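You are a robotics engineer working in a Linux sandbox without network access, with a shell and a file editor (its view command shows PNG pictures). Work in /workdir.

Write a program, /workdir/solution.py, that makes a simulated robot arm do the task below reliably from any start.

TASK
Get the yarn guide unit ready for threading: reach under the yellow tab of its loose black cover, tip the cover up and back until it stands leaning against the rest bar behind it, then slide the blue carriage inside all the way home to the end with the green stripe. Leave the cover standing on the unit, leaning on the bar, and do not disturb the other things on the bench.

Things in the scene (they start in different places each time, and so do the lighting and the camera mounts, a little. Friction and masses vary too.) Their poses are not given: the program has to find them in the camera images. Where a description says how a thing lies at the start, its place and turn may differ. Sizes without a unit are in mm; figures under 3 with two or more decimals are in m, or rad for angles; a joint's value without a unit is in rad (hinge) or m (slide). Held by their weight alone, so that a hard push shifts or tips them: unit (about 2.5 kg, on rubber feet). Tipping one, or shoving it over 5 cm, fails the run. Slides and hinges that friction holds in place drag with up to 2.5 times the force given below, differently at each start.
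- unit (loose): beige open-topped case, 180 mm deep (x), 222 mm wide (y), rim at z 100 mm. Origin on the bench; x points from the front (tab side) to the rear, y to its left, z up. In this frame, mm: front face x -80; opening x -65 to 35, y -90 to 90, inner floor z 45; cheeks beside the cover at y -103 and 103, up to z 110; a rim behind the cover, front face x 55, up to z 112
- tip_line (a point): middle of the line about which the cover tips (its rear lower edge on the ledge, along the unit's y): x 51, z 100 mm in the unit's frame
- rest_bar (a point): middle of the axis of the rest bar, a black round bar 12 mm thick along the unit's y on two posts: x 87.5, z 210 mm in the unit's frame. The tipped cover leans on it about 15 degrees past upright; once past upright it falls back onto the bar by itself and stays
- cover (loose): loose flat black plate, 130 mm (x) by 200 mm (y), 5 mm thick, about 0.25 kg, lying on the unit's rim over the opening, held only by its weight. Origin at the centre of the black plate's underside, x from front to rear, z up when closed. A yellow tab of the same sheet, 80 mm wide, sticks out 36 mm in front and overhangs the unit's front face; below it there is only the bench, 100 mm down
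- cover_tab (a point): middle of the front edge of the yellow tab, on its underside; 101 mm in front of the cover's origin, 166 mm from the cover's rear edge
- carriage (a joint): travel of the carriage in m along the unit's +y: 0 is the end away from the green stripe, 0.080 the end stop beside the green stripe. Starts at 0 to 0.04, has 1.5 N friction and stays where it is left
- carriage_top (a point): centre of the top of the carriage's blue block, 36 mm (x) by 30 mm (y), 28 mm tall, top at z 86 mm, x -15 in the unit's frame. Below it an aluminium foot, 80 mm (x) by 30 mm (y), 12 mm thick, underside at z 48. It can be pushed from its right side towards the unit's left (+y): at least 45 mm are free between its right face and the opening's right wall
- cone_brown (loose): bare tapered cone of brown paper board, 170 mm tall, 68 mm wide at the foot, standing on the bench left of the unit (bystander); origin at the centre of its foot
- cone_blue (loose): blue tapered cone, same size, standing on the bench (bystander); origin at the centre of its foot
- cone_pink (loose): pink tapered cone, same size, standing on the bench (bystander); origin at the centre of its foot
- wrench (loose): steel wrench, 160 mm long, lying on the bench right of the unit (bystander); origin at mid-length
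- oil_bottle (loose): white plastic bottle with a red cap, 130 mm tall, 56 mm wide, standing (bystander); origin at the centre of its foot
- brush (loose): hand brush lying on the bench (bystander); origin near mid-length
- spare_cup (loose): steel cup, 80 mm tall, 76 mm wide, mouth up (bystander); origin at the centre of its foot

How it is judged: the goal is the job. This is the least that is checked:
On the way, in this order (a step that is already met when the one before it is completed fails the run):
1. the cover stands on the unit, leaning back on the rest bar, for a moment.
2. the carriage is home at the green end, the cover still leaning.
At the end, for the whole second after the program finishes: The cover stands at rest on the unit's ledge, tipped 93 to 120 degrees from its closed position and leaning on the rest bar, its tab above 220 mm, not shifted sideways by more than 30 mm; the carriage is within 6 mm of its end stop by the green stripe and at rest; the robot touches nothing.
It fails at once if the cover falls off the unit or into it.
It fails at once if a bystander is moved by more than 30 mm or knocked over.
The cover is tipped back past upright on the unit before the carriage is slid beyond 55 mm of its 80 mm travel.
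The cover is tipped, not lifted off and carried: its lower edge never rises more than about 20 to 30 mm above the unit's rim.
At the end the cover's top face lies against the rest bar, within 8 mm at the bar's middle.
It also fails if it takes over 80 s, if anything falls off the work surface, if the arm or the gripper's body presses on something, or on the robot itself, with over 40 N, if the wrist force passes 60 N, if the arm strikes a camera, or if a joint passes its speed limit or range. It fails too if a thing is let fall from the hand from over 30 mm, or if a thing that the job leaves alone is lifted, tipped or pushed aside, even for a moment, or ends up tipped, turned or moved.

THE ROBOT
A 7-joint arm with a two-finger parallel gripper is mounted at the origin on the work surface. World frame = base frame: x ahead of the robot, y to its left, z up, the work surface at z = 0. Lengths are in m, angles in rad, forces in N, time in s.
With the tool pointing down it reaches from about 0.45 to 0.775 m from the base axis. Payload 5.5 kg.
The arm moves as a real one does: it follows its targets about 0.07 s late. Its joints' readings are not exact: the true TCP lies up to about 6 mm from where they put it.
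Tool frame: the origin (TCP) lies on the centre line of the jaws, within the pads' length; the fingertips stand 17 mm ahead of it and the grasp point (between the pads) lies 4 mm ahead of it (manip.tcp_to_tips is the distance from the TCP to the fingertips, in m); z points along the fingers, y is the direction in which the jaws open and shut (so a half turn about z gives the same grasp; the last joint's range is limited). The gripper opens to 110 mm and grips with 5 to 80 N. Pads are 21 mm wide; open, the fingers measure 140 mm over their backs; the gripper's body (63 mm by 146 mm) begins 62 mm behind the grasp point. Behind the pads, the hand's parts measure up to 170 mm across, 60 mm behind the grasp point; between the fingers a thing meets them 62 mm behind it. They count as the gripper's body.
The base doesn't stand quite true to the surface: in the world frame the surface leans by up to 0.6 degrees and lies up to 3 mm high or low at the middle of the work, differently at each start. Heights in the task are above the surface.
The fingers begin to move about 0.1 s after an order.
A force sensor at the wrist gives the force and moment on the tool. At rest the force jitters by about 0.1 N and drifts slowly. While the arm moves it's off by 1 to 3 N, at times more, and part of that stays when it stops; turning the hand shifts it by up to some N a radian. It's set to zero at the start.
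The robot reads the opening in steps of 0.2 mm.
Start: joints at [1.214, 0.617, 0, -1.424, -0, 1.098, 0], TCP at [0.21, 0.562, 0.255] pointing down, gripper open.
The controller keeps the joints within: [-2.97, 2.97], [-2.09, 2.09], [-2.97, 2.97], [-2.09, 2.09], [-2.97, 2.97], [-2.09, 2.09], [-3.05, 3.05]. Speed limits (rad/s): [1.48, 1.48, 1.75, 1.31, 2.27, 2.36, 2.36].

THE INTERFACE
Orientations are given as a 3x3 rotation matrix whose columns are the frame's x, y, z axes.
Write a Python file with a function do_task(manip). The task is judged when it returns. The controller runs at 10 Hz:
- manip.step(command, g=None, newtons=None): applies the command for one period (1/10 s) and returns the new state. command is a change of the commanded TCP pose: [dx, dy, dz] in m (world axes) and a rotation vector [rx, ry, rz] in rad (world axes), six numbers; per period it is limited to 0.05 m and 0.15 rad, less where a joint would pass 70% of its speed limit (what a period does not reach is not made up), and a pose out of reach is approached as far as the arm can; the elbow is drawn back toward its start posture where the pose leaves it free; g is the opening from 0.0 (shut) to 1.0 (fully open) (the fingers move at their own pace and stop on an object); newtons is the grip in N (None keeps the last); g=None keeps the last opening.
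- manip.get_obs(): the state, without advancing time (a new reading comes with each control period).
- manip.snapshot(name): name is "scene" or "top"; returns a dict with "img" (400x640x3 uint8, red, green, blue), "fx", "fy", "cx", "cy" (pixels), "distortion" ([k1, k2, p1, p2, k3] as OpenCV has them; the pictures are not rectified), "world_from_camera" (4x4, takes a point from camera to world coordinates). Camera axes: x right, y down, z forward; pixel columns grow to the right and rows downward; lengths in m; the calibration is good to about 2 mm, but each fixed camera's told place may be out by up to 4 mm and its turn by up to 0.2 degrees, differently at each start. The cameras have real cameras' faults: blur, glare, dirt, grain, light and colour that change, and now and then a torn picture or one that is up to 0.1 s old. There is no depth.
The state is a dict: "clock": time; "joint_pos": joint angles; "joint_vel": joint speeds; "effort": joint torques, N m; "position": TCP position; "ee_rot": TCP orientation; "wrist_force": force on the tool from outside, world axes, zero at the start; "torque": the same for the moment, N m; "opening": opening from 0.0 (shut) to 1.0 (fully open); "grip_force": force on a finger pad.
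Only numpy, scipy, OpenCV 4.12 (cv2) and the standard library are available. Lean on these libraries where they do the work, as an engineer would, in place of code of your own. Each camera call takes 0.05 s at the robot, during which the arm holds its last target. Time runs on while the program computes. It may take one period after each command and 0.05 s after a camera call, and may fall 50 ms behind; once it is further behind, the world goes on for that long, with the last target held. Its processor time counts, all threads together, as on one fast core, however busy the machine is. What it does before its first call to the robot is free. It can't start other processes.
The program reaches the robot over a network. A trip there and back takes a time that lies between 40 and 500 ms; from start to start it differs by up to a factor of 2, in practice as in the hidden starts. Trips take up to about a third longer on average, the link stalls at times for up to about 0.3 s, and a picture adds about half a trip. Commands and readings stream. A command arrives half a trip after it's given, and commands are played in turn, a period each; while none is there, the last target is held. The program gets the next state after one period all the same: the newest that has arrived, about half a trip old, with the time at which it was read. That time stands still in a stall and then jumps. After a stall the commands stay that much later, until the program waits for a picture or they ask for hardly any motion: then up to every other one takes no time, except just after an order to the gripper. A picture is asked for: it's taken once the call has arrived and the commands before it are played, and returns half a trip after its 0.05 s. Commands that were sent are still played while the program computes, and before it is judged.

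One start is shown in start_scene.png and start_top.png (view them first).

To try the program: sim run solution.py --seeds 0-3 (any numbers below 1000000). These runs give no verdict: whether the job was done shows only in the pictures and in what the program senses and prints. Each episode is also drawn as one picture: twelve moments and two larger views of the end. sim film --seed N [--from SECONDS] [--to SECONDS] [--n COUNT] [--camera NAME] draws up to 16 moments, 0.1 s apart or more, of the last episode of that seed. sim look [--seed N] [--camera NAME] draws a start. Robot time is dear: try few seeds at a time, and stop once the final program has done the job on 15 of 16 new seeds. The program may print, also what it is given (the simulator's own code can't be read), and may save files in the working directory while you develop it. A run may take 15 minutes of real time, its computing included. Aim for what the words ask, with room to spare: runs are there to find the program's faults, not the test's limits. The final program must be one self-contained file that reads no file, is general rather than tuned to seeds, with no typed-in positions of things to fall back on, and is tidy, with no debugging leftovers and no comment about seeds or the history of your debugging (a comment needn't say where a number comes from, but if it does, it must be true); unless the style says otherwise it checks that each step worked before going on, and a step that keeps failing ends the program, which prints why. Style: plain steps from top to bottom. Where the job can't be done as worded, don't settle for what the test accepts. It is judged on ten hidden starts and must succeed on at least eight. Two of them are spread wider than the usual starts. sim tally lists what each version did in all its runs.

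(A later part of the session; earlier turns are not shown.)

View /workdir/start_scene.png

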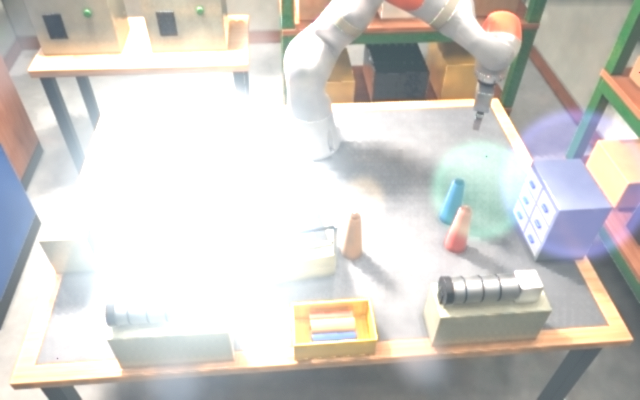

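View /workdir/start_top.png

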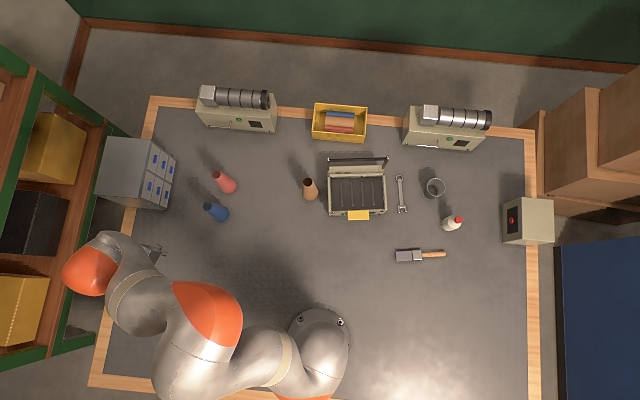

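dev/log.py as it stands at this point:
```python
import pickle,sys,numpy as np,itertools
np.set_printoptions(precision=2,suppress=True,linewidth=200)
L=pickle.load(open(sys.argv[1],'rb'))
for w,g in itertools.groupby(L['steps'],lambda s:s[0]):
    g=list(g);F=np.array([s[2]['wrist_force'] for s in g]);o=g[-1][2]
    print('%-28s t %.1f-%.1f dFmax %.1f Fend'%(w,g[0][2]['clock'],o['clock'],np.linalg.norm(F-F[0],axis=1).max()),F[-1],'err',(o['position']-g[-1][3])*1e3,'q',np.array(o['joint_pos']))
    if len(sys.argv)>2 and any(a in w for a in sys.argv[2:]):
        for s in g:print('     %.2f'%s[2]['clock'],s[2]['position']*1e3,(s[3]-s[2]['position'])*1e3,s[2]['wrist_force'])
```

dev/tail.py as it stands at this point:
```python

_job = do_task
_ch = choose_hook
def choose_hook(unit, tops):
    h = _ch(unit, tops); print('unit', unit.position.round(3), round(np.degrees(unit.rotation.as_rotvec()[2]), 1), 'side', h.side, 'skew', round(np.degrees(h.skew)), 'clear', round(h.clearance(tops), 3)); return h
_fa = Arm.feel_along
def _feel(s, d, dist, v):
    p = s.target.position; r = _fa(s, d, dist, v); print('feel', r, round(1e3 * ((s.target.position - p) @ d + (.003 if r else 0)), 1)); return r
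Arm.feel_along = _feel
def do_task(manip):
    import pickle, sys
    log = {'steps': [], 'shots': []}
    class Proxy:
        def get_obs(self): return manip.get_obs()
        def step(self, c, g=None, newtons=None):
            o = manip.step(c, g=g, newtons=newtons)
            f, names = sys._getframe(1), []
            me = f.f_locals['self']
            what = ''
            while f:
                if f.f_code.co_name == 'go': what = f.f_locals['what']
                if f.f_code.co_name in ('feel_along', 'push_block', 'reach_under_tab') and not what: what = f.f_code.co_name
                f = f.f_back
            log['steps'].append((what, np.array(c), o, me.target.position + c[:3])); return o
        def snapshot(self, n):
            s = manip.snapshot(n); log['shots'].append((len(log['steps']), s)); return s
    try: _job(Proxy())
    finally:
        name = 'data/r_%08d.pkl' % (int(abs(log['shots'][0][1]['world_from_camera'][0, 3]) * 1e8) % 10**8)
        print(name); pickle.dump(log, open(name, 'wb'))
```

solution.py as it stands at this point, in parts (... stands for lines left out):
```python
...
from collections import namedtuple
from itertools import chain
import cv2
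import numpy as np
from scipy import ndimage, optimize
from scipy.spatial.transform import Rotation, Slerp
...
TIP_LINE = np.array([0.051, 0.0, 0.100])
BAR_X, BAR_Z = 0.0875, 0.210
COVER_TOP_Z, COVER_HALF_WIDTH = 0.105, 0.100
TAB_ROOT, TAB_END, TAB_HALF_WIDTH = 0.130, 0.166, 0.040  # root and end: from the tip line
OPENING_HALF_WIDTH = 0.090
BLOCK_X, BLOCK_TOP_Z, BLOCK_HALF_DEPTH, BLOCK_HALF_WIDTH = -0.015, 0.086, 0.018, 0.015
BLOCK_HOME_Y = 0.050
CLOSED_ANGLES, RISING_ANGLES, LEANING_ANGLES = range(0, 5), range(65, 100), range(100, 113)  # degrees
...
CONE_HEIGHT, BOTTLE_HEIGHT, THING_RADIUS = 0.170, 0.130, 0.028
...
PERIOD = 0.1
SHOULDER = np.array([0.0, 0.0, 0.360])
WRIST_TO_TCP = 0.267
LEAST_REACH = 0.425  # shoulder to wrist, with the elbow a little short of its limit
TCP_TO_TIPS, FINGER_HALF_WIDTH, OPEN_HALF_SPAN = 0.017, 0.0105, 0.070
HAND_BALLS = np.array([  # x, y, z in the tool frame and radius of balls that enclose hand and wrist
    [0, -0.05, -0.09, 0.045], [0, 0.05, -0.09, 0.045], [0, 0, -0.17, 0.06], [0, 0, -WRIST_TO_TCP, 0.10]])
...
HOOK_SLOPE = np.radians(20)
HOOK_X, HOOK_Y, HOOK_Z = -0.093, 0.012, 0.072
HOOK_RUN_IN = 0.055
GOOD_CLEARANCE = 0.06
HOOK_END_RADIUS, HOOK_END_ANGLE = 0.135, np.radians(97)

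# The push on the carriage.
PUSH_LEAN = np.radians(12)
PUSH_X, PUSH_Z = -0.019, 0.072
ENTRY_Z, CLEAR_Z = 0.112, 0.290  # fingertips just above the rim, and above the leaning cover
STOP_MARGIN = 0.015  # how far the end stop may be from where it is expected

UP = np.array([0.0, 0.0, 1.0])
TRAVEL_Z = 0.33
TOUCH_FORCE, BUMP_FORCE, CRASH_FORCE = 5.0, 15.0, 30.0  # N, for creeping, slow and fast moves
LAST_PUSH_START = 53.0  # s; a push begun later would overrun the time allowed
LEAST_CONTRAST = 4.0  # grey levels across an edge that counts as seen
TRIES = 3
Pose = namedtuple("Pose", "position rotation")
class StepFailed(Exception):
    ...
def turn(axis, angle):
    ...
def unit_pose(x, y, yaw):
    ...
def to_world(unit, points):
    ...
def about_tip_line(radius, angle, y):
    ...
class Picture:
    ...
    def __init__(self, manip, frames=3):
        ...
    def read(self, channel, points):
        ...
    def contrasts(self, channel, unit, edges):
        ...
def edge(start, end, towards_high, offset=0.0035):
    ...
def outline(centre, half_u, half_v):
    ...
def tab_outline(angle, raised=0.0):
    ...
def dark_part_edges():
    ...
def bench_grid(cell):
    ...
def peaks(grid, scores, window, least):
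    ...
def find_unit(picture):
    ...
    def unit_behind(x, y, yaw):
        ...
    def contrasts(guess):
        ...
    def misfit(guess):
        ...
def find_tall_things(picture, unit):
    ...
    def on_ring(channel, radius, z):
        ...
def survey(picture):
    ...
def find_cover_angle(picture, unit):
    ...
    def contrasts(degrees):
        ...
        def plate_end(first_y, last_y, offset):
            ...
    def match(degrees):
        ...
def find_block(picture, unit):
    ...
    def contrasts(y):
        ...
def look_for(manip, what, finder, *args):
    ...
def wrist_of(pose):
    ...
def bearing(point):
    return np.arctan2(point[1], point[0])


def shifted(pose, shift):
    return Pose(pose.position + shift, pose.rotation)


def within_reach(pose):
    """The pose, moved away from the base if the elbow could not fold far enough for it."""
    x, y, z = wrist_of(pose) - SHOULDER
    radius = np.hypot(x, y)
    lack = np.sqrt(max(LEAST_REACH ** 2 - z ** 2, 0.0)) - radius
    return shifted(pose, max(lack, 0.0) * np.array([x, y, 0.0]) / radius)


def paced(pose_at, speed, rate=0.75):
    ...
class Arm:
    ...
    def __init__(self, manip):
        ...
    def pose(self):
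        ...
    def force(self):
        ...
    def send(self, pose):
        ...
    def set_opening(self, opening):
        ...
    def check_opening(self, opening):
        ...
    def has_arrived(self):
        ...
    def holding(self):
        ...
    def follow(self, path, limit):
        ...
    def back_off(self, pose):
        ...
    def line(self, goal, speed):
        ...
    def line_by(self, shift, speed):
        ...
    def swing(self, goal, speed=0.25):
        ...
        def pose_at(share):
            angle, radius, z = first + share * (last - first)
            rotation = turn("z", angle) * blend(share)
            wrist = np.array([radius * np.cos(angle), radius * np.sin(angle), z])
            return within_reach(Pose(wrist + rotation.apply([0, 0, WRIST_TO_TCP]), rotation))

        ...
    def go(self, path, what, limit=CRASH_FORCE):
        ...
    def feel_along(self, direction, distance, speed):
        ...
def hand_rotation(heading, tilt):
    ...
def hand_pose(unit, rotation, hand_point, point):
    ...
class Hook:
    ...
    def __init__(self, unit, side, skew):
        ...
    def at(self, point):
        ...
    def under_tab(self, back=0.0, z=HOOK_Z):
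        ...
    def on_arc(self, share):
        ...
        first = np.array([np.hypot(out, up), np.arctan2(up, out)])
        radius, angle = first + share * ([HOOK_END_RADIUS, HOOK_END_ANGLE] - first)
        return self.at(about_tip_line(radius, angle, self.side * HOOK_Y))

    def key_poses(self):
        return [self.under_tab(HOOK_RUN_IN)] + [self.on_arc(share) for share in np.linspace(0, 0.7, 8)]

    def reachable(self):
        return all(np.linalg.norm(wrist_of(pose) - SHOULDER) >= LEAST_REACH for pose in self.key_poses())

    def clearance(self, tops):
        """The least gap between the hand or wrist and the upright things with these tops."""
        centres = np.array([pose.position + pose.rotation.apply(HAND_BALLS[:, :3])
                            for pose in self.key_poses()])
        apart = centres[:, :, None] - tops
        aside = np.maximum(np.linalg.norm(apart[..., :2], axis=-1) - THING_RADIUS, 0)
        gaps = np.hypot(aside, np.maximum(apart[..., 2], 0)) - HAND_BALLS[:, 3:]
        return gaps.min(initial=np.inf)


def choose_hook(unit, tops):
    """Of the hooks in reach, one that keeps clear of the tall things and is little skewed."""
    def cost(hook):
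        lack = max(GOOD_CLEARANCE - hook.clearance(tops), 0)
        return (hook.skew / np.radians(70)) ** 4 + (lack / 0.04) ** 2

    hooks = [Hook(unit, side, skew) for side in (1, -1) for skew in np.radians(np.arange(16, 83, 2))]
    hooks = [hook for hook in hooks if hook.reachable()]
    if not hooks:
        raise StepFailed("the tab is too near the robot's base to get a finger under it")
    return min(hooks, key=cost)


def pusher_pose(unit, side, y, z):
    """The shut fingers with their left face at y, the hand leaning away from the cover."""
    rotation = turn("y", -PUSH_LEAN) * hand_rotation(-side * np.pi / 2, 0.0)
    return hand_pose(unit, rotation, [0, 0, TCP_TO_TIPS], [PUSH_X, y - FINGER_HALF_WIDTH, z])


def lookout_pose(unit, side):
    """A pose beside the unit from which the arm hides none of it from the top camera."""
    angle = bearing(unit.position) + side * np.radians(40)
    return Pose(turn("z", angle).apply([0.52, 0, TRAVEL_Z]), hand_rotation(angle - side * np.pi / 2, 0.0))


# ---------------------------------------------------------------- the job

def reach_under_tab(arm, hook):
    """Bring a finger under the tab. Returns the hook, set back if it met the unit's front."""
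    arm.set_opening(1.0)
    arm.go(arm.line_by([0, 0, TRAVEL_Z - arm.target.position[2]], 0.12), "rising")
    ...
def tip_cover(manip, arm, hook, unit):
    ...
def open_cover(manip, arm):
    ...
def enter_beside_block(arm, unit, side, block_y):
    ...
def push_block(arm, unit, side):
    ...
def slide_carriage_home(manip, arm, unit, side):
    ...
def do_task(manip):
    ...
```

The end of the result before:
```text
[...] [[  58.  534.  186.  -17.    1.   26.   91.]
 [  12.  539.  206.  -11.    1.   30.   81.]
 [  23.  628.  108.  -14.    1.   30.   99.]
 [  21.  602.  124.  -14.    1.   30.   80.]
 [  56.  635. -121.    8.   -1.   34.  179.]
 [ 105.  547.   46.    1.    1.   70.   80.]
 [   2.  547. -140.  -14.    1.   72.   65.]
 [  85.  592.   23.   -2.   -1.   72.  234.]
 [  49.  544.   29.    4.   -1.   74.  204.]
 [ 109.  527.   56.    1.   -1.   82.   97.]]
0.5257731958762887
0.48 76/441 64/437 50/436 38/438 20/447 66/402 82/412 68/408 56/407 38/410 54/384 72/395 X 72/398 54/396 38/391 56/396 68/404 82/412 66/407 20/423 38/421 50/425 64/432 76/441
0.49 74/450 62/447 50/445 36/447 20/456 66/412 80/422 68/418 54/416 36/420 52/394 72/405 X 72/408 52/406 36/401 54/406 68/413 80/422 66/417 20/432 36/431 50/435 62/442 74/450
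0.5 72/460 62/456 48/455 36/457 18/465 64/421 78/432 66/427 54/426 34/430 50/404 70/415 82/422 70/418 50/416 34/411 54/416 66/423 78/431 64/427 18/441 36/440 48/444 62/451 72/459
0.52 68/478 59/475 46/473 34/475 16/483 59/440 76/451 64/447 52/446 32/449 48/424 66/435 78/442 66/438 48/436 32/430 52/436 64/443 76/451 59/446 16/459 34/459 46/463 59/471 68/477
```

```bash
cd /workdir; python3 - <<'E'
s=open('solution.py').read()
def rep(a,b):
    global s
    assert a in s,a
    s=s.replace(a,b)
def between(a,b,new):
    global s
    i=s.index(a);j=s.index(b,i) if b else len(s)
    s=s[:i]+new+s[j:]
rep("PUSH_LEAN = np.radians(12)","PUSH_LEANS = np.radians([12, 8, 4])")
between("def pusher_pose(","def lookout_pose(",'''def pusher_pose(unit, side, y, z):
    """The shut fingers with their left face at y, leaning away from the cover as reach allows."""
    def leaning(lean, y, z):
        rotation = turn("y", -lean) * hand_rotation(-side * np.pi / 2, 0.0)
        return hand_pose(unit, rotation, [0, 0, TCP_TO_TIPS], [PUSH_X, y - FINGER_HALF_WIDTH, z])

    for lean in PUSH_LEANS:
        if all(in_reach(leaning(lean, end, PUSH_Z)) for end in (-BLOCK_HOME_Y, BLOCK_HOME_Y)):
            break
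    return leaning(lean, y, z)


''')
rep("def within_reach(pose):",'''def in_reach(pose):
    return np.linalg.norm(wrist_of(pose) - SHOULDER) >= LEAST_REACH


def kept_in_reach(pose):''')
s=s.replace("within_reach(","kept_in_reach(")
between("    def reachable(","    def clearance(","")
rep("if hook.reachable()]","if all(map(in_reach, hook.key_poses()))]")
between("    def wait(","xxxx","") if "    def wait(" in s else None
open('solution.py','w').write(s)
E
cat solution.py; awk 'length>104{print FILENAME": "FNR}' solution.py
mk(){ cat solution.py dev/tail.py > dev/$1.py; cat >> dev/$1.py <<E
_hp = hand_pose
def hand_pose(unit, rotation, hand_point, point):
    return _hp(unit, rotation, hand_point, np.array(point) + $2)
_fc = find_cover_angle
def find_cover_angle(*a):
    r = _fc(*a); print('angle', r); return r
E
}
mk errA "[0.013,0.017,0]"; sim run dev/errA.py --seeds 2;  python3 dev/log.py data/r_22748434.pkl | cut -c1-100
```

```text
"""Tip the yarn guide's cover back onto its rest bar, then slide the carriage home.

The tab lies too near the robot's base for a hand that points at it head-on, so the open hand
comes in from the side, nearly level, and lifts the tab on one finger. The shut fingers then push
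the carriage until its end stop is felt. The top camera finds the unit and checks both steps.
Lengths are in m. Points are in the unit's frame unless they are called world points.
"""
from collections import namedtuple
from itertools import chain

import cv2
import numpy as np
from scipy import ndimage, optimize
from scipy.spatial.transform import Rotation, Slerp

# The unit, its cover and its carriage.
TIP_LINE = np.array([0.051, 0.0, 0.100])
BAR_X, BAR_Z = 0.0875, 0.210
COVER_TOP_Z, COVER_HALF_WIDTH = 0.105, 0.100
TAB_ROOT, TAB_END, TAB_HALF_WIDTH = 0.130, 0.166, 0.040  # root and end: from the tip line
OPENING_HALF_WIDTH = 0.090
BLOCK_X, BLOCK_TOP_Z, BLOCK_HALF_DEPTH, BLOCK_HALF_WIDTH = -0.015, 0.086, 0.018, 0.015
BLOCK_HOME_Y = 0.050
CLOSED_ANGLES, RISING_ANGLES, LEANING_ANGLES = range(0, 5), range(65, 100), range(100, 113)  # degrees

# The tall things around it.
CONE_HEIGHT, BOTTLE_HEIGHT, THING_RADIUS = 0.170, 0.130, 0.028

# The robot.
PERIOD = 0.1
SHOULDER = np.array([0.0, 0.0, 0.360])
WRIST_TO_TCP = 0.267
LEAST_REACH = 0.425  # shoulder to wrist, with the elbow a little short of its limit
TCP_TO_TIPS, FINGER_HALF_WIDTH, OPEN_HALF_SPAN = 0.017, 0.0105, 0.070
HAND_BALLS = np.array([  # x, y, z in the tool frame and radius of balls that enclose hand and wrist
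    [0, -0.05, -0.09, 0.045], [0, 0.05, -0.09, 0.045], [0, 0, -0.17, 0.06], [0, 0, -WRIST_TO_TCP, 0.10]])

# The hook under the tab.
HOOK_SLOPE = np.radians(20)
HOOK_X, HOOK_Y, HOOK_Z = -0.093, 0.012, 0.072
HOOK_RUN_IN = 0.055
GOOD_CLEARANCE = 0.06
HOOK_END_RADIUS, HOOK_END_ANGLE = 0.135, np.radians(97)

# The push on the carriage.
PUSH_LEANS = np.radians([12, 8, 4])
PUSH_X, PUSH_Z = -0.019, 0.072
ENTRY_Z, CLEAR_Z = 0.112, 0.290  # fingertips just above the rim, and above the leaning cover
STOP_MARGIN = 0.015  # how far the end stop may be from where it is expected

UP = np.array([0.0, 0.0, 1.0])
TRAVEL_Z = 0.33
TOUCH_FORCE, BUMP_FORCE, CRASH_FORCE = 5.0, 15.0, 30.0  # N, for creeping, slow and fast moves
LAST_PUSH_START = 53.0  # s; a push begun later would overrun the time allowed
LEAST_CONTRAST = 4.0  # grey levels across an edge that counts as seen
TRIES = 3

Pose = namedtuple("Pose", "position rotation")


class StepFailed(Exception):
    """A step of the job did not work."""


def turn(axis, angle):
    return Rotation.from_euler(axis, angle)


def unit_pose(x, y, yaw):
    return Pose(np.array([x, y, 0.0]), turn("z", yaw))


def to_world(unit, points):
    return unit.rotation.apply(points) + unit.position


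def about_tip_line(radius, angle, y):
    """The point at this distance from the tip line, on a cover that is tipped by this angle."""
    return TIP_LINE + [-radius * np.cos(angle), y, radius * np.sin(angle)]


# ---------------------------------------------------------------- seeing

class Picture:
    """The median of a few frames of the top camera, read at world points."""

    def __init__(self, manip, frames=3):
        shots = [manip.snapshot("top") for _ in range(frames)]
        camera = shots[0]
        self.matrix = np.array([[camera["fx"], 0, camera["cx"]],
                                [0, camera["fy"], camera["cy"]], [0, 0, 1]])
        self.distortion = np.array(camera["distortion"], float)
        self.camera_from_world = np.linalg.inv(camera["world_from_camera"])
        image = np.median([shot["img"] for shot in shots], axis=0).astype(np.float32)
        image = cv2.GaussianBlur(image, (0, 0), 0.6)
        red, green, blue = cv2.split(image)
        tint = 100 * np.log((image + 10) / (cv2.medianBlur(image.astype(np.uint8), 51) + 10.0))
        tint -= tint.mean(axis=2, keepdims=True)
        self.channels = {"light": (red + green + blue) / 3,
                         "yellow": (red + green) / 2 - blue,
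                         "blue": blue - red,
                         "red": red - 2 * green + blue,
                         "colour": np.linalg.norm(tint, axis=2)}

    def read(self, channel, points):
        pixels = cv2.projectPoints(
            points.reshape(-1, 3), cv2.Rodrigues(self.camera_from_world[:3, :3])[0],
            self.camera_from_world[:3, 3], self.matrix, self.distortion)[0].reshape(-1, 2)
        values = ndimage.map_coordinates(self.channels[channel], pixels.T[::-1],
                                         order=1, mode="nearest")
        return values.reshape(points.shape[:-1])

    def contrasts(self, channel, unit, edges):
        """For each edge, by how much its high side exceeds its low side."""
        values = self.read(channel, to_world(unit, edges.reshape(-1, 3)))
        high, low = values.reshape(edges.shape[:-1]).mean(axis=-1).T
        return high - low


def edge(start, end, towards_high, offset=0.0035):
    """Two rows of points along an edge: one on its high side and one on its low side."""
    line = np.linspace(start, end, 16)
    shift = offset * np.asarray(towards_high) / np.linalg.norm(towards_high)
    return np.array([line + shift, line - shift])


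def outline(centre, half_u, half_v):
    """The four edges of a rectangle that is high inside."""
    centre, half_u, half_v = np.array([centre, half_u, half_v])
    return np.array([edge(centre + out - 0.8 * along, centre + out + 0.8 * along, -out)
                     for out, along in ((half_u, half_v), (-half_u, half_v),
                                        (half_v, half_u), (-half_v, half_u))])


def tab_outline(angle, raised=0.0):
    """The edges of the tab on a cover tipped by this angle."""
    root, end = (about_tip_line(radius, angle, 0) for radius in (TAB_ROOT, TAB_END))
    return outline((root + end) / 2 + [0, 0, raised], (root - end) / 2, [0, TAB_HALF_WIDTH, 0])


def dark_part_edges():
    """Where the closed black cover meets the cheeks and the rim, and both sides of the bar."""
    side, rear, z = COVER_HALF_WIDTH + 0.001, TIP_LINE[0] + 0.001, COVER_TOP_Z
    return np.array(
        [edge([-0.07, s * side, z], [0.045, s * side, z], [0, s, 0]) for s in (1, -1)]
        + [edge([rear, -0.09, z], [rear, 0.09, z], [1, 0, 0])]
        + [edge([BAR_X + s * 0.006, -0.09, BAR_Z], [BAR_X + s * 0.006, 0.09, BAR_Z], [s, 0, 0])
           for s in (1, -1)])


def bench_grid(cell):
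    """World points on the part of the bench that the arm works over."""
    x, y = np.mgrid[0.26:0.74:cell, -0.56:0.56:cell]
    return np.dstack([x, y, np.zeros_like(x)])


def peaks(grid, scores, window, least):
    """The grid points at which the score has a local maximum, best first."""
    found = (scores == ndimage.maximum_filter(scores, window)) & (scores > least)
    return grid[found][np.argsort(-scores[found])]


def find_unit(picture):
    """Fit the closed unit's edges around each yellow patch; None if no fit is convincing."""
    tab, dark = tab_outline(0.0, raised=COVER_TOP_Z - TIP_LINE[2]), dark_part_edges()
    tab_x = TIP_LINE[0] - (TAB_ROOT + TAB_END) / 2

    def unit_behind(x, y, yaw):
        return unit_pose(x - tab_x * np.cos(yaw), y - tab_x * np.sin(yaw), yaw)

    def contrasts(guess):
        unit = unit_behind(*guess)
        return np.r_[picture.contrasts("yellow", unit, tab), picture.contrasts("light", unit, dark)]

    def misfit(guess):
        return -np.arcsinh(contrasts(guess) / 10).sum()

    cell = 0.004
    grid = bench_grid(cell)
    yellow = picture.read("yellow", grid + COVER_TOP_Z * UP)
    patches = ndimage.gaussian_filter(yellow, 4) - ndimage.gaussian_filter(yellow, 12)
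    guesses = [min(([x, y, yaw] for yaw in np.radians(np.arange(-60, 61, 4))), key=misfit)
               for x, y, _ in peaks(grid, patches, 15, LEAST_CONTRAST)[:12]]
    if not guesses:
        return None
    steps = np.vstack([np.zeros(3), np.diag([cell, cell, 0.04])])
    fits = [optimize.minimize(misfit, guess, method="Nelder-Mead",
                              options={"initial_simplex": guess + steps, "xatol": 2e-4, "fatol": 0.01})
            for guess in sorted(guesses, key=misfit)[:3]]
    best = min(fits, key=lambda fit: fit.fun).x
    seen = contrasts(best) > LEAST_CONTRAST
    return unit_behind(*best) if seen[:4].all() and seen[4:].sum() >= 3 else None


def find_tall_things(picture, unit):
    """World points of the tops of the three cones, by their colour, and the bottle, by its cap."""
    grid = bench_grid(0.008)
    x, y, _ = unit.rotation.inv().apply(grid.reshape(-1, 3) - unit.position).T
    beside_unit = ((np.abs(y) > 0.14) | (x < -0.14)).reshape(grid.shape[:2])

    def on_ring(channel, radius, z):
        ring = turn("z", np.arange(6) * np.pi / 3).apply([radius, 0, z])
        return picture.read(channel, grid[:, :, None] + ring)

    cone = np.quantile(np.dstack([on_ring("colour", 0.022, 0.01), on_ring("colour", 0.012, 0.11)]),
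                       0.15, axis=2)
    cap = (on_ring("red", 0.005, BOTTLE_HEIGHT).mean(axis=2)
           - on_ring("red", 0.028, BOTTLE_HEIGHT).max(axis=2))
    return np.vstack([peaks(grid, cone * beside_unit, 11, LEAST_CONTRAST)[:3] + CONE_HEIGHT * UP,
                      peaks(grid, cap * beside_unit, 11, 8 * LEAST_CONTRAST)[:1] + BOTTLE_HEIGHT * UP])


def survey(picture):
    unit = find_unit(picture)
    return None if unit is None else (unit, find_tall_things(picture, unit))


def find_cover_angle(picture, unit):
    """How far the cover is tipped, in degrees; None if it can't be made out.

    The tab may stand before something yellow, so the black plate's edge beside it counts too.
    """
    def contrasts(degrees):
        """Of the tab's face against the plate, then of each edge."""
        angle = np.radians(degrees)
        outward = about_tip_line(1, angle, 0) - TIP_LINE

        def plate_end(first_y, last_y, offset):
            return edge(about_tip_line(TAB_ROOT, angle, first_y),
                        about_tip_line(TAB_ROOT, angle, last_y), outward, offset)

        yellow = np.array([plate_end(-0.03, 0.03, 0.018), *tab_outline(angle)])
        shoulders = np.array([plate_end(s * 0.05, s * 0.09, 0.005) for s in (1, -1)])
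        return np.r_[picture.contrasts("yellow", unit, yellow),
                     picture.contrasts("light", unit, shoulders)]

    def match(degrees):
        face, *edges = np.maximum(contrasts(degrees), 0)
        return face * np.sqrt(edges).sum() ** 2

    best = max(chain(CLOSED_ANGLES, RISING_ANGLES, LEANING_ANGLES), key=match)
    face, *edges = contrasts(best) > LEAST_CONTRAST
    return best if face and sum(edges) >= 3 else None


def find_block(picture, unit):
    """The y of the middle of the carriage's blue block; None if it can't be made out."""
    def contrasts(y):
        return picture.contrasts("blue", unit, outline(
            [BLOCK_X, y, BLOCK_TOP_Z], [BLOCK_HALF_DEPTH, 0, 0], [0, BLOCK_HALF_WIDTH, 0]))

    best = max(np.arange(-0.060, 0.075, 0.0005), key=lambda y: contrasts(y).sum())
    return best if np.sum(contrasts(best) > LEAST_CONTRAST) >= 3 else None


def look_for(manip, what, finder, *args):
    for _ in range(TRIES):
        found = finder(Picture(manip), *args)
        if found is not None:
            return found
    raise StepFailed(f"the top camera does not show {what}")


# ---------------------------------------------------------------- moving

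def wrist_of(pose):
    return pose.position - pose.rotation.apply([0, 0, WRIST_TO_TCP])


def bearing(point):
    return np.arctan2(point[1], point[0])


def shifted(pose, shift):
    return Pose(pose.position + shift, pose.rotation)


def in_reach(pose):
    return np.linalg.norm(wrist_of(pose) - SHOULDER) >= LEAST_REACH


def kept_in_reach(pose):
    """The pose, moved away from the base if the elbow could not fold far enough for it."""
    x, y, z = wrist_of(pose) - SHOULDER
    radius = np.hypot(x, y)
    lack = np.sqrt(max(LEAST_REACH ** 2 - z ** 2, 0.0)) - radius
    return shifted(pose, max(lack, 0.0) * np.array([x, y, 0.0]) / radius)


def paced(pose_at, speed, rate=0.75):
    """One pose for each period along pose_at(0..1), at this mean speed, starting and ending softly."""
    marks = [pose_at(share) for share in np.linspace(0, 1, 9)]
    seconds = sum(max(np.linalg.norm(b.position - a.position) / speed,
                      (b.rotation * a.rotation.inv()).magnitude() / rate)
                  for a, b in zip(marks, marks[1:]))
    phases = np.linspace(0, np.pi, max(int(np.ceil(seconds / PERIOD)), 3) + 1)[1:]
    return [pose_at((1 - np.cos(phase)) / 2) for phase in phases]


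class Arm:
    """Streams poses to the robot and keeps track of the one last commanded."""

    def __init__(self, manip):
        self.manip = manip
        self.state = manip.get_obs()
        self.target = self.pose()

    def pose(self):
        return Pose(np.array(self.state["position"]), Rotation.from_matrix(self.state["ee_rot"]))

    def force(self):
        return np.array(self.state["wrist_force"])

    def send(self, pose):
        command = np.r_[pose.position - self.target.position,
                        (pose.rotation * self.target.rotation.inv()).as_rotvec()]
        self.state = self.manip.step(command)
        self.target = pose

    def set_opening(self, opening):
        self.state = self.manip.step(np.zeros(6), g=opening)

    def check_opening(self, opening):
        if abs(self.state["opening"] - opening) > 0.05:
            raise StepFailed("the fingers did not move as ordered")

    def has_arrived(self):
        pose = self.pose()
        return (np.linalg.norm(pose.position - self.target.position) < 0.001
                and (pose.rotation * self.target.rotation.inv()).magnitude() < 0.01)

    def holding(self):
        """Yield the target until the arm is there, or for longer than any delay of the link."""
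        for _ in range(round(2.0 / PERIOD)):
            yield self.target
            if self.has_arrived() and np.abs(self.state["joint_vel"]).max() < 0.02:
                return

    def follow(self, path, limit):
        """Run along a path and come to rest. On a bump, back off along it and return False."""
        free, trail = self.force(), [self.target]
        for pose in chain(path, self.holding()):
            self.send(pose)
            trail.append(pose)
            if np.linalg.norm(self.force() - free) > limit:
                here = self.pose().position
                nearest = np.argmin([np.linalg.norm(past.position - here) for past in trail])
                self.back_off(trail[max(nearest - 3, 0)])
                return False
        return True

    def back_off(self, pose):
        for step in chain([pose], self.holding()):
            self.send(step)

    def line(self, goal, speed):
        """A straight path from the target to the goal."""
        start = self.target
        blend = Slerp([0, 1], Rotation.concatenate([start.rotation, goal.rotation]))
        return paced(lambda share: Pose(start.position + share * (goal.position - start.position),
                                        blend(share)), speed)

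    def line_by(self, shift, speed):
        return self.line(shifted(self.target, shift), speed)

    def swing(self, goal, speed=0.25):
        """A path on which the wrist goes round the base while the hand turns."""
        ends = (self.target, goal)
        first, last = (np.array([bearing(w), np.hypot(w[0], w[1]), w[2]]) for w in map(wrist_of, ends))
        hands = [turn("z", -place[0]) * pose.rotation for place, pose in zip((first, last), ends)]
        blend = Slerp([0, 1], Rotation.concatenate(hands))

        def pose_at(share):
            angle, radius, z = first + share * (last - first)
            rotation = turn("z", angle) * blend(share)
            wrist = np.array([radius * np.cos(angle), radius * np.sin(angle), z])
            return kept_in_reach(Pose(wrist + rotation.apply([0, 0, WRIST_TO_TCP]), rotation))

        return paced(pose_at, speed)

    def go(self, path, what, limit=CRASH_FORCE):
        """Run along a free path, make up what the arm fell short of, and check that it arrived."""
        goal = path[-1]
        for _ in range(TRIES):
            if not self.follow(path, limit):
                raise StepFailed(f"the hand bumped into something while {what}")
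            if self.has_arrived():
                return
            self.target = self.pose()
            path = self.line(goal, 0.05)
        raise StepFailed(f"the arm fell short of its goal while {what}")

    def feel_along(self, direction, distance, speed):
        """Creep on; on touching something firm, back off a little and return True.

        The target is kept just ahead of the last reading, which bounds the force if the link stalls.
        """
        start, free = self.target, self.force()
        lead, sent = 0.001 + 0.5 * speed, 0.0
        for _ in range(round(2 * distance / speed / PERIOD)):
            reached = (self.pose().position - start.position) @ direction
            if (free - self.force()) @ direction > TOUCH_FORCE:
                self.back_off(shifted(start, (reached - 0.003) * direction))
                return True
            if reached > distance - 0.0005:
                return False
            sent = max(sent, min(sent + speed * PERIOD, reached + lead, distance))
            self.send(shifted(start, sent * direction))
        raise StepFailed("the arm does not follow its commands")


def hand_rotation(heading, tilt):
    """The hand raised from pointing down by the tilt, towards the heading, with its jaws level."""
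    return turn("z", heading) * turn("y", np.pi - tilt) * turn("z", np.pi)


def hand_pose(unit, rotation, hand_point, point):
    """The world pose that puts a point of the hand on a point of the unit."""
    rotation = unit.rotation * rotation
    return Pose(to_world(unit, point) - rotation.apply(hand_point), rotation)


class Hook:
    """Poses of the open hand, given by the upper outer corner of the fingertip nearer the unit.

    side is 1 for a hand on the unit's left and -1 on its right; skew is the angle between the
    fingers and the unit's x, seen from above.
    """

    def __init__(self, unit, side, skew):
        self.unit, self.side, self.skew = unit, side, skew
        self.rotation = hand_rotation(-side * skew, np.pi / 2 - HOOK_SLOPE)
        self.corner = np.array([FINGER_HALF_WIDTH, -side * OPEN_HALF_SPAN, TCP_TO_TIPS])

    def at(self, point):
        return hand_pose(self.unit, self.rotation, self.corner, point)

    def under_tab(self, back=0.0, z=HOOK_Z):
        return self.at([HOOK_X - back * np.cos(self.skew),
                        self.side * (HOOK_Y + back * np.sin(self.skew)), z])

    def on_arc(self, share):
        """The arc tightens a little, so that the finger's drag keeps the cover against the rim."""
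        out, up = TIP_LINE[0] - HOOK_X, HOOK_Z - TIP_LINE[2]
        first = np.array([np.hypot(out, up), np.arctan2(up, out)])
        radius, angle = first + share * ([HOOK_END_RADIUS, HOOK_END_ANGLE] - first)
        return self.at(about_tip_line(radius, angle, self.side * HOOK_Y))

    def key_poses(self):
        return [self.under_tab(HOOK_RUN_IN)] + [self.on_arc(share) for share in np.linspace(0, 0.7, 8)]

    def clearance(self, tops):
        """The least gap between the hand or wrist and the upright things with these tops."""
        centres = np.array([pose.position + pose.rotation.apply(HAND_BALLS[:, :3])
                            for pose in self.key_poses()])
        apart = centres[:, :, None] - tops
        aside = np.maximum(np.linalg.norm(apart[..., :2], axis=-1) - THING_RADIUS, 0)
        gaps = np.hypot(aside, np.maximum(apart[..., 2], 0)) - HAND_BALLS[:, 3:]
        return gaps.min(initial=np.inf)


def choose_hook(unit, tops):
    """Of the hooks in reach, one that keeps clear of the tall things and is little skewed."""
    def cost(hook):
        lack = max(GOOD_CLEARANCE - hook.clearance(tops), 0)
        return (hook.skew / np.radians(70)) ** 4 + (lack / 0.04) ** 2

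    hooks = [Hook(unit, side, skew) for side in (1, -1) for skew in np.radians(np.arange(16, 83, 2))]
    hooks = [hook for hook in hooks if all(map(in_reach, hook.key_poses()))]
    if not hooks:
        raise StepFailed("the tab is too near the robot's base to get a finger under it")
    return min(hooks, key=cost)


def pusher_pose(unit, side, y, z):
    """The shut fingers with their left face at y, leaning away from the cover as reach allows."""
    def leaning(lean, y, z):
        rotation = turn("y", -lean) * hand_rotation(-side * np.pi / 2, 0.0)
        return hand_pose(unit, rotation, [0, 0, TCP_TO_TIPS], [PUSH_X, y - FINGER_HALF_WIDTH, z])

    for lean in PUSH_LEANS:
        if all(in_reach(leaning(lean, end, PUSH_Z)) for end in (-BLOCK_HOME_Y, BLOCK_HOME_Y)):
            break
    return leaning(lean, y, z)


def lookout_pose(unit, side):
    """A pose beside the unit from which the arm hides none of it from the top camera."""
    angle = bearing(unit.position) + side * np.radians(40)
    return Pose(turn("z", angle).apply([0.52, 0, TRAVEL_Z]), hand_rotation(angle - side * np.pi / 2, 0.0))


# ---------------------------------------------------------------- the job

def reach_under_tab(arm, hook):
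    """Bring a finger under the tab. Returns the hook, set back if it met the unit's front."""
    arm.set_opening(1.0)
    arm.go(arm.line_by([0, 0, TRAVEL_Z - arm.target.position[2]], 0.12), "rising")
    arm.go(arm.swing(kept_in_reach(hook.under_tab(HOOK_RUN_IN, z=0.26))), "going to the unit")
    arm.check_opening(1.0)
    for _ in range(TRIES):
        arm.go(arm.swing(hook.under_tab(HOOK_RUN_IN), 0.08), "going down beside the tab", BUMP_FORCE)
        if arm.follow(arm.line(hook.under_tab(), 0.025), TOUCH_FORCE):
            return hook
        hook = Hook(shifted(hook.unit, hook.unit.rotation.apply([-0.008, 0, 0])), hook.side, hook.skew)
    raise StepFailed("something is in the way under the tab")


def tip_cover(manip, arm, hook, unit):
    """Lift the tab until the cover is past upright and falls back onto the bar, then withdraw."""
    arm.go(paced(hook.on_arc, 0.045), "tipping the cover", BUMP_FORCE)
    for _ in range(TRIES):
        if find_cover_angle(Picture(manip), unit) not in RISING_ANGLES:
            break
        arm.go(arm.line_by(unit.rotation.apply([0.006, 0, 0]), 0.01), "nudging the cover", TOUCH_FORCE)
    arm.go(arm.line_by(unit.rotation.apply([-0.06, 0, 0.05]), 0.08), "leaving the cover")


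def open_cover(manip, arm):
    """Stand the cover against the bar. Returns the unit's pose and the side the arm is on."""
    for _ in range(2):
        unit, tops = look_for(manip, "the closed unit", survey)
        hook = reach_under_tab(arm, choose_hook(unit, tops))
        tip_cover(manip, arm, hook, unit)
        arm.go(arm.swing(lookout_pose(unit, hook.side)), "clearing the view")
        angle = look_for(manip, "the cover", find_cover_angle, unit)
        if angle in LEANING_ANGLES:
            return unit, hook.side
        if angle not in CLOSED_ANGLES:
            break
    raise StepFailed(f"the cover is at {angle} degrees, not leaning on the bar")


def enter_beside_block(arm, unit, side, block_y):
    """Lower the shut fingers into the gap on the right of the block."""
    face = block_y - BLOCK_HALF_WIDTH
    entry = max((face - OPENING_HALF_WIDTH) / 2 + FINGER_HALF_WIDTH, face - 0.020)
    arm.set_opening(0.0)
    arm.go(arm.swing(kept_in_reach(pusher_pose(unit, side, entry, CLEAR_Z))), "going over the opening")
    arm.check_opening(0.0)
    for offset in (0.0, -0.007, 0.007):
        arm.go(arm.line(pusher_pose(unit, side, entry + offset, ENTRY_Z), 0.10), "nearing the opening")
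        if not arm.feel_along(-UP, ENTRY_Z - PUSH_Z, 0.008):
            return
        arm.go(arm.line(pusher_pose(unit, side, entry + offset, ENTRY_Z), 0.05), "backing out")
    raise StepFailed("the fingers do not fit in beside the carriage")


def push_block(arm, unit, side):
    """Push the block to the left until the end stop is felt, then take the fingers out."""
    left = unit.rotation.apply([0, 1, 0])
    near_stop = pusher_pose(unit, side, BLOCK_HOME_Y - BLOCK_HALF_WIDTH - STOP_MARGIN, PUSH_Z)
    if arm.follow(arm.line(near_stop, 0.025), BUMP_FORCE):
        arm.feel_along(left, 2 * STOP_MARGIN, 0.003)
    arm.go(arm.line_by(-0.008 * left, 0.02), "letting go of the carriage")
    arm.go(arm.line_by((CLEAR_Z - PUSH_Z) * UP, 0.12), "leaving the opening")


def slide_carriage_home(manip, arm, unit, side):
    block_y = look_for(manip, "the carriage", find_block, unit)
    for _ in range(2):
        enter_beside_block(arm, unit, side, block_y)
        push_block(arm, unit, side)
        arm.go(arm.swing(lookout_pose(unit, side)), "clearing the view")
        block_y = look_for(manip, "the carriage", find_block, unit)
        if block_y > BLOCK_HOME_Y - 0.006:
            return block_y
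        if arm.state["clock"] > LAST_PUSH_START:
            break
    raise StepFailed(f"the carriage stays {1000 * (BLOCK_HOME_Y - block_y):.0f} mm short of home")


def do_task(manip):
    arm = Arm(manip)
    try:
        unit, side = open_cover(manip, arm)
        block_y = slide_carriage_home(manip, arm, unit, side)
        angle = look_for(manip, "the cover", find_cover_angle, unit)
        if angle not in LEANING_ANGLES:
            raise StepFailed(f"the cover no longer leans on the bar: it is at {angle} degrees")
        print(f"Done: the cover leans at {angle} degrees and the carriage is seen "
              f"{1000 * (block_y - BLOCK_HOME_Y):+.1f} mm from home.")
    except StepFailed as reason:
        print(f"Stopped: {reason}.")
solution.py: 36
solution.py: 490
seed 2: stopped at 37.29 s: the force at the wrist passed 60 N (37.29 s, 0.29 s of it while the program computed)
  peaks (forces smoothed over 0.04 s; joint_speed as a share of its limit): {'wrist_N': 60.84, 'joint_speed': 0.44}
  printed:
    unit [ 0.547 -0.14   0.   ] -14.1 side 1 skew 68 clear 0.06
    angle 107
    angle 107
    data/r_22748434.pkl
seed 2 drawn, picture: /workdir/pics/film_20_2.png
1 run
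reach_under_tab              t 1.2-1.2 dFmax 0.0 Fend [-0.04  0.02 -0.05] err [ 0.01 -0.    0.01] q 
rising                       t 1.3-2.2 dFmax 2.0 Fend [-0.08  0.05  0.54] err [ 0.06  0.1  -0.06] q 
going to the unit            t 2.3-5.2 dFmax 2.3 Fend [ 0.03 -0.17 -0.26] err [0.   0.08 0.02] q [ 0
going down beside the tab    t 5.3-8.1 dFmax 1.2 Fend [0.1  0.11 0.16] err [ 0.03 -0.01  0.02] q [ 0
reach_under_tab              t 8.2-10.7 dFmax 13.9 Fend [ 0.24  0.3  -0.1 ] err [ 0.08  0.05 -0.01] 
going down beside the tab    t 10.8-11.8 dFmax 1.4 Fend [-0.05  0.23  0.02] err [ 0.04  0.03 -0.01] 
reach_under_tab              t 11.9-14.3 dFmax 0.7 Fend [ 0.13  0.33 -0.18] err [0.03 0.11 0.01] q [
tipping the cover            t 14.4-20.4 dFmax 2.6 Fend [-0.06  0.14  0.13] err [-0.57  0.11  0.1 ] 
leaving the cover            t 21.6-22.9 dFmax 1.3 Fend [ 0.02 -0.02  0.07] err [0.04 0.01 0.  ] q [
clearing the view            t 23.0-25.0 dFmax 2.3 Fend [0.04 0.01 0.1 ] err [ 0.07 -0.04 -0.02] q [
                             t 27.6-27.6 dFmax 0.0 Fend [-0.05 -0.19 -0.04] err [ 0.04 -0.02  0.01] 
going over the opening       t 27.7-30.9 dFmax 4.2 Fend [-0.06 -0.02  0.09] err [ 0.02 -0.06  0.03] 
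nearing the opening          t 31.0-33.5 dFmax 1.1 Fend [-0.15  0.02  0.22] err [ 0.03  0.   -0.01] 
feel_along                   t 33.5-37.2 dFmax 42.9 Fend [-12.06   2.49  41.28] err [ 0.33 -0.16 -4.
```

```bash
cd /workdir; python3 dev/log.py data/r_22748434.pkl feel | tail -14 | cut -c1-110; for f in data/r_*; do python3 dev/log.py $f | grep feel | cut -c1-60; done
```

```text
     35.85 [ 527.05 -182.15  113.78] [-0.01  0.02 -3.94] [ 0.13 -0.05  0.29]
     35.91 [ 527.09 -182.1   113.31] [-0.05 -0.04 -4.27] [0.01 0.21 0.04]
     36.06 [ 527.09 -182.14  112.13] [-0.05  0.   -3.81] [-0.19  0.1   0.16]
     36.16 [ 527.07 -182.11  111.3 ] [-0.03 -0.03 -3.79] [-0.25  0.28  0.06]
     36.26 [ 527.09 -182.15  110.52] [-0.05  0.02 -3.8 ] [-0.33  0.11  0.16]
     36.37 [ 527.07 -182.14  109.65] [-0.03  0.   -3.74] [-0.02  0.26  0.04]
     36.47 [ 527.09 -182.17  108.9 ] [-0.05  0.04 -3.78] [-0.21 -0.08  0.12]
     36.56 [ 527.08 -182.15  108.2 ] [-0.04  0.01 -3.89] [-0.14  0.22 -0.04]
     36.67 [ 527.06 -182.12  107.3 ] [-0.02 -0.02 -3.79] [ 0.08 -0.22  0.3 ]
     36.73 [ 527.09 -182.16  106.88] [-0.05  0.02 -4.17] [-0.18 -0.08  0.17]
     36.87 [ 527.08 -182.11  105.73] [-0.04 -0.02 -3.81] [ 0.21 -0.01 -0.15]
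     36.96 [ 527.11 -182.14  105.06] [-0.07  0.   -3.94] [-1.42  0.26  7.03]
     37.07 [ 527.31 -182.25  104.52] [-0.27  0.11  3.54] [-6.48  1.46 24.01]
     37.17 [ 527.37 -182.29  104.02] [-0.33  0.16  4.04] [-12.06   2.49  41.28]
feel_along                   t 30.8-36.1 dFmax 0.4 Fend [-0.
feel_along                   t 38.4-43.7 dFmax 13.1 Fend [-0
feel_along                   t 32.8-38.0 dFmax 0.5 Fend [-0.
feel_along                   t 40.7-44.4 dFmax 13.1 Fend [-0
feel_along                   t 33.5-37.2 dFmax 42.9 Fend [-1
feel_along                   t 32.7-37.9 dFmax 0.6 Fend [0.5
feel_along                   t 40.7-48.0 dFmax 8.5 Fend [0.7
feel_along                   t 31.3-36.6 dFmax 0.5 Fend [-0.
feel_along                   t 39.0-46.0 dFmax 13.2 Fend [-0
feel                         t 34.2-38.4 dFmax 0.4 Fend [ 0.
feel                         t 41.7-43.9 dFmax 9.5 Fend [ -3
feel_along                   t 30.1-35.4 dFmax 0.5 Fend [-0.
feel_along                   t 38.6-43.4 dFmax 9.1 Fend [-0.
feel_along                   t 35.5-40.7 dFmax 0.4 Fend [-0.
feel_along                   t 43.7-48.1 dFmax 8.5 Fend [-0.
feel_along                   t 30.2-41.1 dFmax 13.1 Fend [ 0
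feel_along                   t 44.7-49.7 dFmax 12.5 Fend [ 0
```

```bash
cd /workdir; python3 - <<'E'
s=open('solution.py').read()
def rep(a,b):
    global s
    assert a in s,a
    s=s.replace(a,b)
rep('''    """Lower the shut fingers into the gap on the right of the block."""''','''    """Lower the shut fingers into the gap on the right of the block.

    The arm is stiff downwards, so it goes slowly if the gap is narrow enough to be missed.
    """''')
rep('''face - 0.020)
''','''face - 0.022)
    speed = 0.0035 if face - entry < AIM_ERROR else 0.008
''')
rep("ENTRY_Z - PUSH_Z, 0.008)","ENTRY_Z - PUSH_Z, speed)")
rep("STOP_MARGIN = 0.015  # how far the end stop may be from where it is expected","AIM_ERROR = 0.016  # how far the errors of camera and arm together may put the fingers off")
s=s.replace("STOP_MARGIN","AIM_ERROR")
rep("lead, sent = 0.001 + 0.5 * speed, 0.0","lead, sent = 0.0005 + 0.5 * speed, 0.0")
rep('''HAND_BALLS = np.array([  # x, y, z in the tool frame and radius of balls that enclose hand and wrist
    [0, -0.05, -0.09, 0.045], [0, 0.05, -0.09, 0.045], [0, 0, -0.17, 0.06], [0, 0, -WRIST_TO_TCP, 0.10]])''','''HAND_BALLS = np.array([  # balls that stand in for hand and wrist: tool frame x, y, z and radius
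    [0, -0.05, -0.09, 0.045], [0, 0.05, -0.09, 0.045],
    [0, 0, -0.17, 0.06], [0, 0, -WRIST_TO_TCP, 0.10]])''')
rep('''    return Pose(turn("z", angle).apply([0.52, 0, TRAVEL_Z]), hand_rotation(angle - side * np.pi / 2, 0.0))''','''    position = turn("z", angle).apply([0.52, 0, TRAVEL_Z])
    return Pose(position, hand_rotation(angle - side * np.pi / 2, 0.0))''')
rep("HOOK_X, HOOK_Y, HOOK_Z = -0.093, 0.012, 0.072\nHOOK_RUN_IN = 0.055\nGOOD_CLEARANCE = 0.06\nHOOK_END_RADIUS, HOOK_END_ANGLE = 0.135, np.radians(97)",
"HOOK_X, HOOK_Y, HOOK_Z = -0.093, 0.012, 0.072  # the fingertip before it lifts\nHOOK_RUN_IN = 0.055\nHOOK_END_RADIUS, HOOK_END_ANGLE = 0.135, np.radians(97)  # past upright, short of the bar\nGOOD_CLEARANCE = 0.06")
rep('''    for _ in range(TRIES):
        if find_cover_angle(Picture(manip), unit) not in RISING_ANGLES:
            break
        arm.go(arm.line_by(unit.rotation.apply([0.006, 0, 0]), 0.01), "nudging the cover", TOUCH_FORCE)
''','''    for _ in range(TRIES):
        if find_cover_angle(Picture(manip), unit) not in RISING_ANGLES:
            break
        arm.go(arm.line_by(unit.rotation.apply([0.006, 0, 0]), 0.01), "nudging the cover", TOUCH_FORCE)
    else:
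        if find_cover_angle(Picture(manip), unit) in RISING_ANGLES:
            raise StepFailed("the cover does not fall back onto the bar")
''')
open('solution.py','w').write(s)
E
sed -n '/^_hp/,$p' dev/errA.py > /tmp/t.py; cat solution.py dev/tail.py /tmp/t.py > dev/errA.py; sim run dev/errA.py --seeds 2;  python3 dev/log.py data/r_22748434.pkl | cut -c1-100 | tail -14
```

```text
seed 2: stopped at 37.05 s: the force at the wrist passed 60 N (37.05 s, 0.16 s of it while the program computed)
  peaks (forces smoothed over 0.04 s; joint_speed as a share of its limit): {'wrist_N': 61.06, 'joint_speed': 0.44}
  printed:
    unit [ 0.547 -0.14   0.   ] -14.1 side 1 skew 68 clear 0.06
    angle 107
    angle 107
    data/r_22748434.pkl
seed 2 drawn, picture: /workdir/pics/film_21_2.png
1 run
reach_under_tab              t 1.2-1.2 dFmax 0.0 Fend [-0.04  0.02 -0.05] err [ 0.01 -0.    0.01] q 
rising                       t 1.3-2.2 dFmax 2.0 Fend [-0.08  0.05  0.54] err [ 0.06  0.1  -0.06] q 
going to the unit            t 2.3-5.2 dFmax 2.3 Fend [ 0.03 -0.17 -0.26] err [0.   0.08 0.02] q [ 0
going down beside the tab    t 5.3-8.1 dFmax 1.2 Fend [0.1  0.11 0.16] err [ 0.03 -0.01  0.02] q [ 0
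reach_under_tab              t 8.2-10.7 dFmax 13.9 Fend [ 0.24  0.3  -0.1 ] err [ 0.08  0.05 -0.01] 
going down beside the tab    t 10.8-11.8 dFmax 1.4 Fend [-0.05  0.23  0.02] err [ 0.04  0.03 -0.01] 
reach_under_tab              t 11.9-14.3 dFmax 0.7 Fend [ 0.13  0.33 -0.18] err [0.03 0.11 0.01] q [
tipping the cover            t 14.4-20.4 dFmax 2.6 Fend [-0.06  0.14  0.13] err [-0.57  0.11  0.1 ] 
leaving the cover            t 21.6-22.9 dFmax 1.3 Fend [ 0.02 -0.02  0.07] err [0.04 0.01 0.  ] q [
clearing the view            t 23.0-25.0 dFmax 2.3 Fend [0.04 0.01 0.1 ] err [ 0.07 -0.04 -0.02] q [
                             t 27.4-27.4 dFmax 0.0 Fend [ 0.02 -0.05 -0.09] err [ 0.05 -0.01 -0.  ] 
going over the opening       t 27.5-30.9 dFmax 5.0 Fend [-0.18 -0.09  0.15] err [ 0.   -0.01 -0.02] 
nearing the opening          t 31.0-33.3 dFmax 1.2 Fend [-0.2  -0.08  0.01] err [ 0.    0.   -0.01] 
feel_along                   t 33.4-36.9 dFmax 45.0 Fend [-12.74   2.5   43.1 ] err [ 0.36 -0.17 -4.
```

```bash
cd /workdir; python3 - <<'E'
s=open('solution.py').read()
def rep(a,b):
    global s
    assert a in s,a
    s=s.replace(a,b)
def between(a,b,new):
    global s
    i=s.index(a);j=s.index(b,i) if b else len(s)
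    s=s[:i]+new+s[j:]
rep('''    """Lower the shut fingers into the gap on the right of the block.

    The arm is stiff downwards, so it goes slowly if the gap is narrow enough to be missed.
    """''','''    """Lower the shut fingers into the gap on the right of the block."""''')
rep("    speed = 0.0035 if face - entry < AIM_ERROR else 0.008\n","")
rep("ENTRY_Z - PUSH_Z, speed)","ENTRY_Z - PUSH_Z)")
rep("def feel_along(self, direction, distance, speed):","def feel_along(self, direction, distance):")
rep("0.0005 + 0.5 * speed","0.0005 + 0.5 * CREEP_SPEED")
rep("2 * distance / speed / PERIOD","2 * distance / CREEP_SPEED / PERIOD")
rep("sent + speed * PERIOD","sent + CREEP_SPEED * PERIOD")
rep("LAST_PUSH_START = 53.0  # s; a push begun later would overrun the time allowed","CREEP_SPEED = 0.0035  # m/s; the arm is stiff and its readings come late")
rep("AIM_ERROR = 0.016","AIM_ERROR = 0.014")
between("def push_block(","def do_task",'''def push_block(arm, unit, side):
    """Push the block to the left until the end stop is felt twice at the same place."""
    left = unit.rotation.apply([0, 1, 0])
    near_stop = pusher_pose(unit, side, BLOCK_HOME_Y - BLOCK_HALF_WIDTH - AIM_ERROR, PUSH_Z)
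    arm.follow(arm.line(near_stop, 0.025), BUMP_FORCE)
    for _ in range(TRIES):
        start = arm.target.position
        if not arm.feel_along(left, 2 * AIM_ERROR):
            break
        if (arm.target.position - start) @ left < 0.001:
            return
    raise StepFailed("the carriage's end stop can't be felt")


def slide_carriage_home(manip, arm, unit, side):
    """Returns how far past its home the carriage is seen afterwards."""
    enter_beside_block(arm, unit, side, look_for(manip, "the carriage", find_block, unit))
    push_block(arm, unit, side)
    arm.go(arm.line_by(unit.rotation.apply([0, -0.008, 0]), 0.02), "letting go of the carriage")
    arm.go(arm.line_by((CLEAR_Z - PUSH_Z) * UP, 0.12), "leaving the opening")
    arm.go(arm.swing(lookout_pose(unit, side)), "clearing the view")
    past_home = look_for(manip, "the carriage", find_block, unit) - BLOCK_HOME_Y
    if past_home < -0.006:
        raise StepFailed(f"the carriage is stuck {-1000 * past_home:.0f} mm short of home")
    return past_home


''')
rep("block_y = slide_carriage_home(","past_home = slide_carriage_home(")
rep("{1000 * (block_y - BLOCK_HOME_Y):+.1f}","{1000 * past_home:+.1f}")
open('solution.py','w').write(s)
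t=open('dev/tail.py').read().replace("d, dist, v)","d, dist)");open('dev/tail.py','w').write(t)
E
cat solution.py dev/tail.py /tmp/t.py > dev/errA.py; sim run dev/errA.py --seeds 2;  python3 dev/log.py data/r_22748434.pkl | cut -c1-100 | tail -14
```

```text
seed 2: ran (77.38 s, 0.16 s of it while the program computed)
  peaks (forces smoothed over 0.04 s; joint_speed as a share of its limit): {'wrist_N': 30.7, 'joint_speed': 0.44}
  printed:
    unit [ 0.547 -0.14   0.   ] -14.1 side 1 skew 68 clear 0.06
    angle 107
    angle 107
    feel True 23.5
    feel False 40.0
    Stopped: the arm does not follow its commands.
    data/r_22748434.pkl
seed 2 drawn, picture: /workdir/pics/film_22_2.png
1 run
going down beside the tab    t 10.8-11.8 dFmax 1.4 Fend [-0.05  0.23  0.02] err [ 0.04  0.03 -0.01] 
reach_under_tab              t 11.9-14.3 dFmax 0.7 Fend [ 0.13  0.33 -0.18] err [0.03 0.11 0.01] q [
tipping the cover            t 14.4-20.4 dFmax 2.6 Fend [-0.06  0.14  0.13] err [-0.57  0.11  0.1 ] 
leaving the cover            t 21.6-22.9 dFmax 1.3 Fend [ 0.02 -0.02  0.07] err [0.04 0.01 0.  ] q [
clearing the view            t 23.0-25.0 dFmax 2.3 Fend [0.04 0.01 0.1 ] err [ 0.07 -0.04 -0.02] q [
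                             t 27.4-27.4 dFmax 0.0 Fend [ 0.02 -0.05 -0.09] err [ 0.05 -0.01 -0.  ] 
going over the opening       t 27.5-30.9 dFmax 5.0 Fend [-0.18 -0.09  0.15] err [ 0.   -0.01 -0.02] 
nearing the opening          t 31.0-33.3 dFmax 1.2 Fend [-0.2  -0.08  0.01] err [ 0.    0.   -0.01] 
feel_along                   t 33.4-41.1 dFmax 30.5 Fend [ 0.08 -0.    0.32] err [ 0.1  -0.01 -0.02]
backing out                  t 41.2-42.0 dFmax 1.3 Fend [-0.16  0.03  0.18] err [ 0.07 -0.05 -0.01] 
nearing the opening          t 42.1-42.7 dFmax 1.0 Fend [-0.07 -0.06  0.18] err [ 0.01 -0.07 -0.01] 
feel_along                   t 42.8-54.5 dFmax 2.9 Fend [-0.47 -1.69  1.39] err [ 0.07 -0.16  0.18] 
push_block                   t 54.6-59.8 dFmax 13.2 Fend [ -3.45 -14.23   4.51] err [-0.01 -1.08  0.
feel_along                   t 59.9-75.8 dFmax 3.8 Fend [ -3.74 -15.88   7.68] err [ 0.04 -1.22  0.2
```

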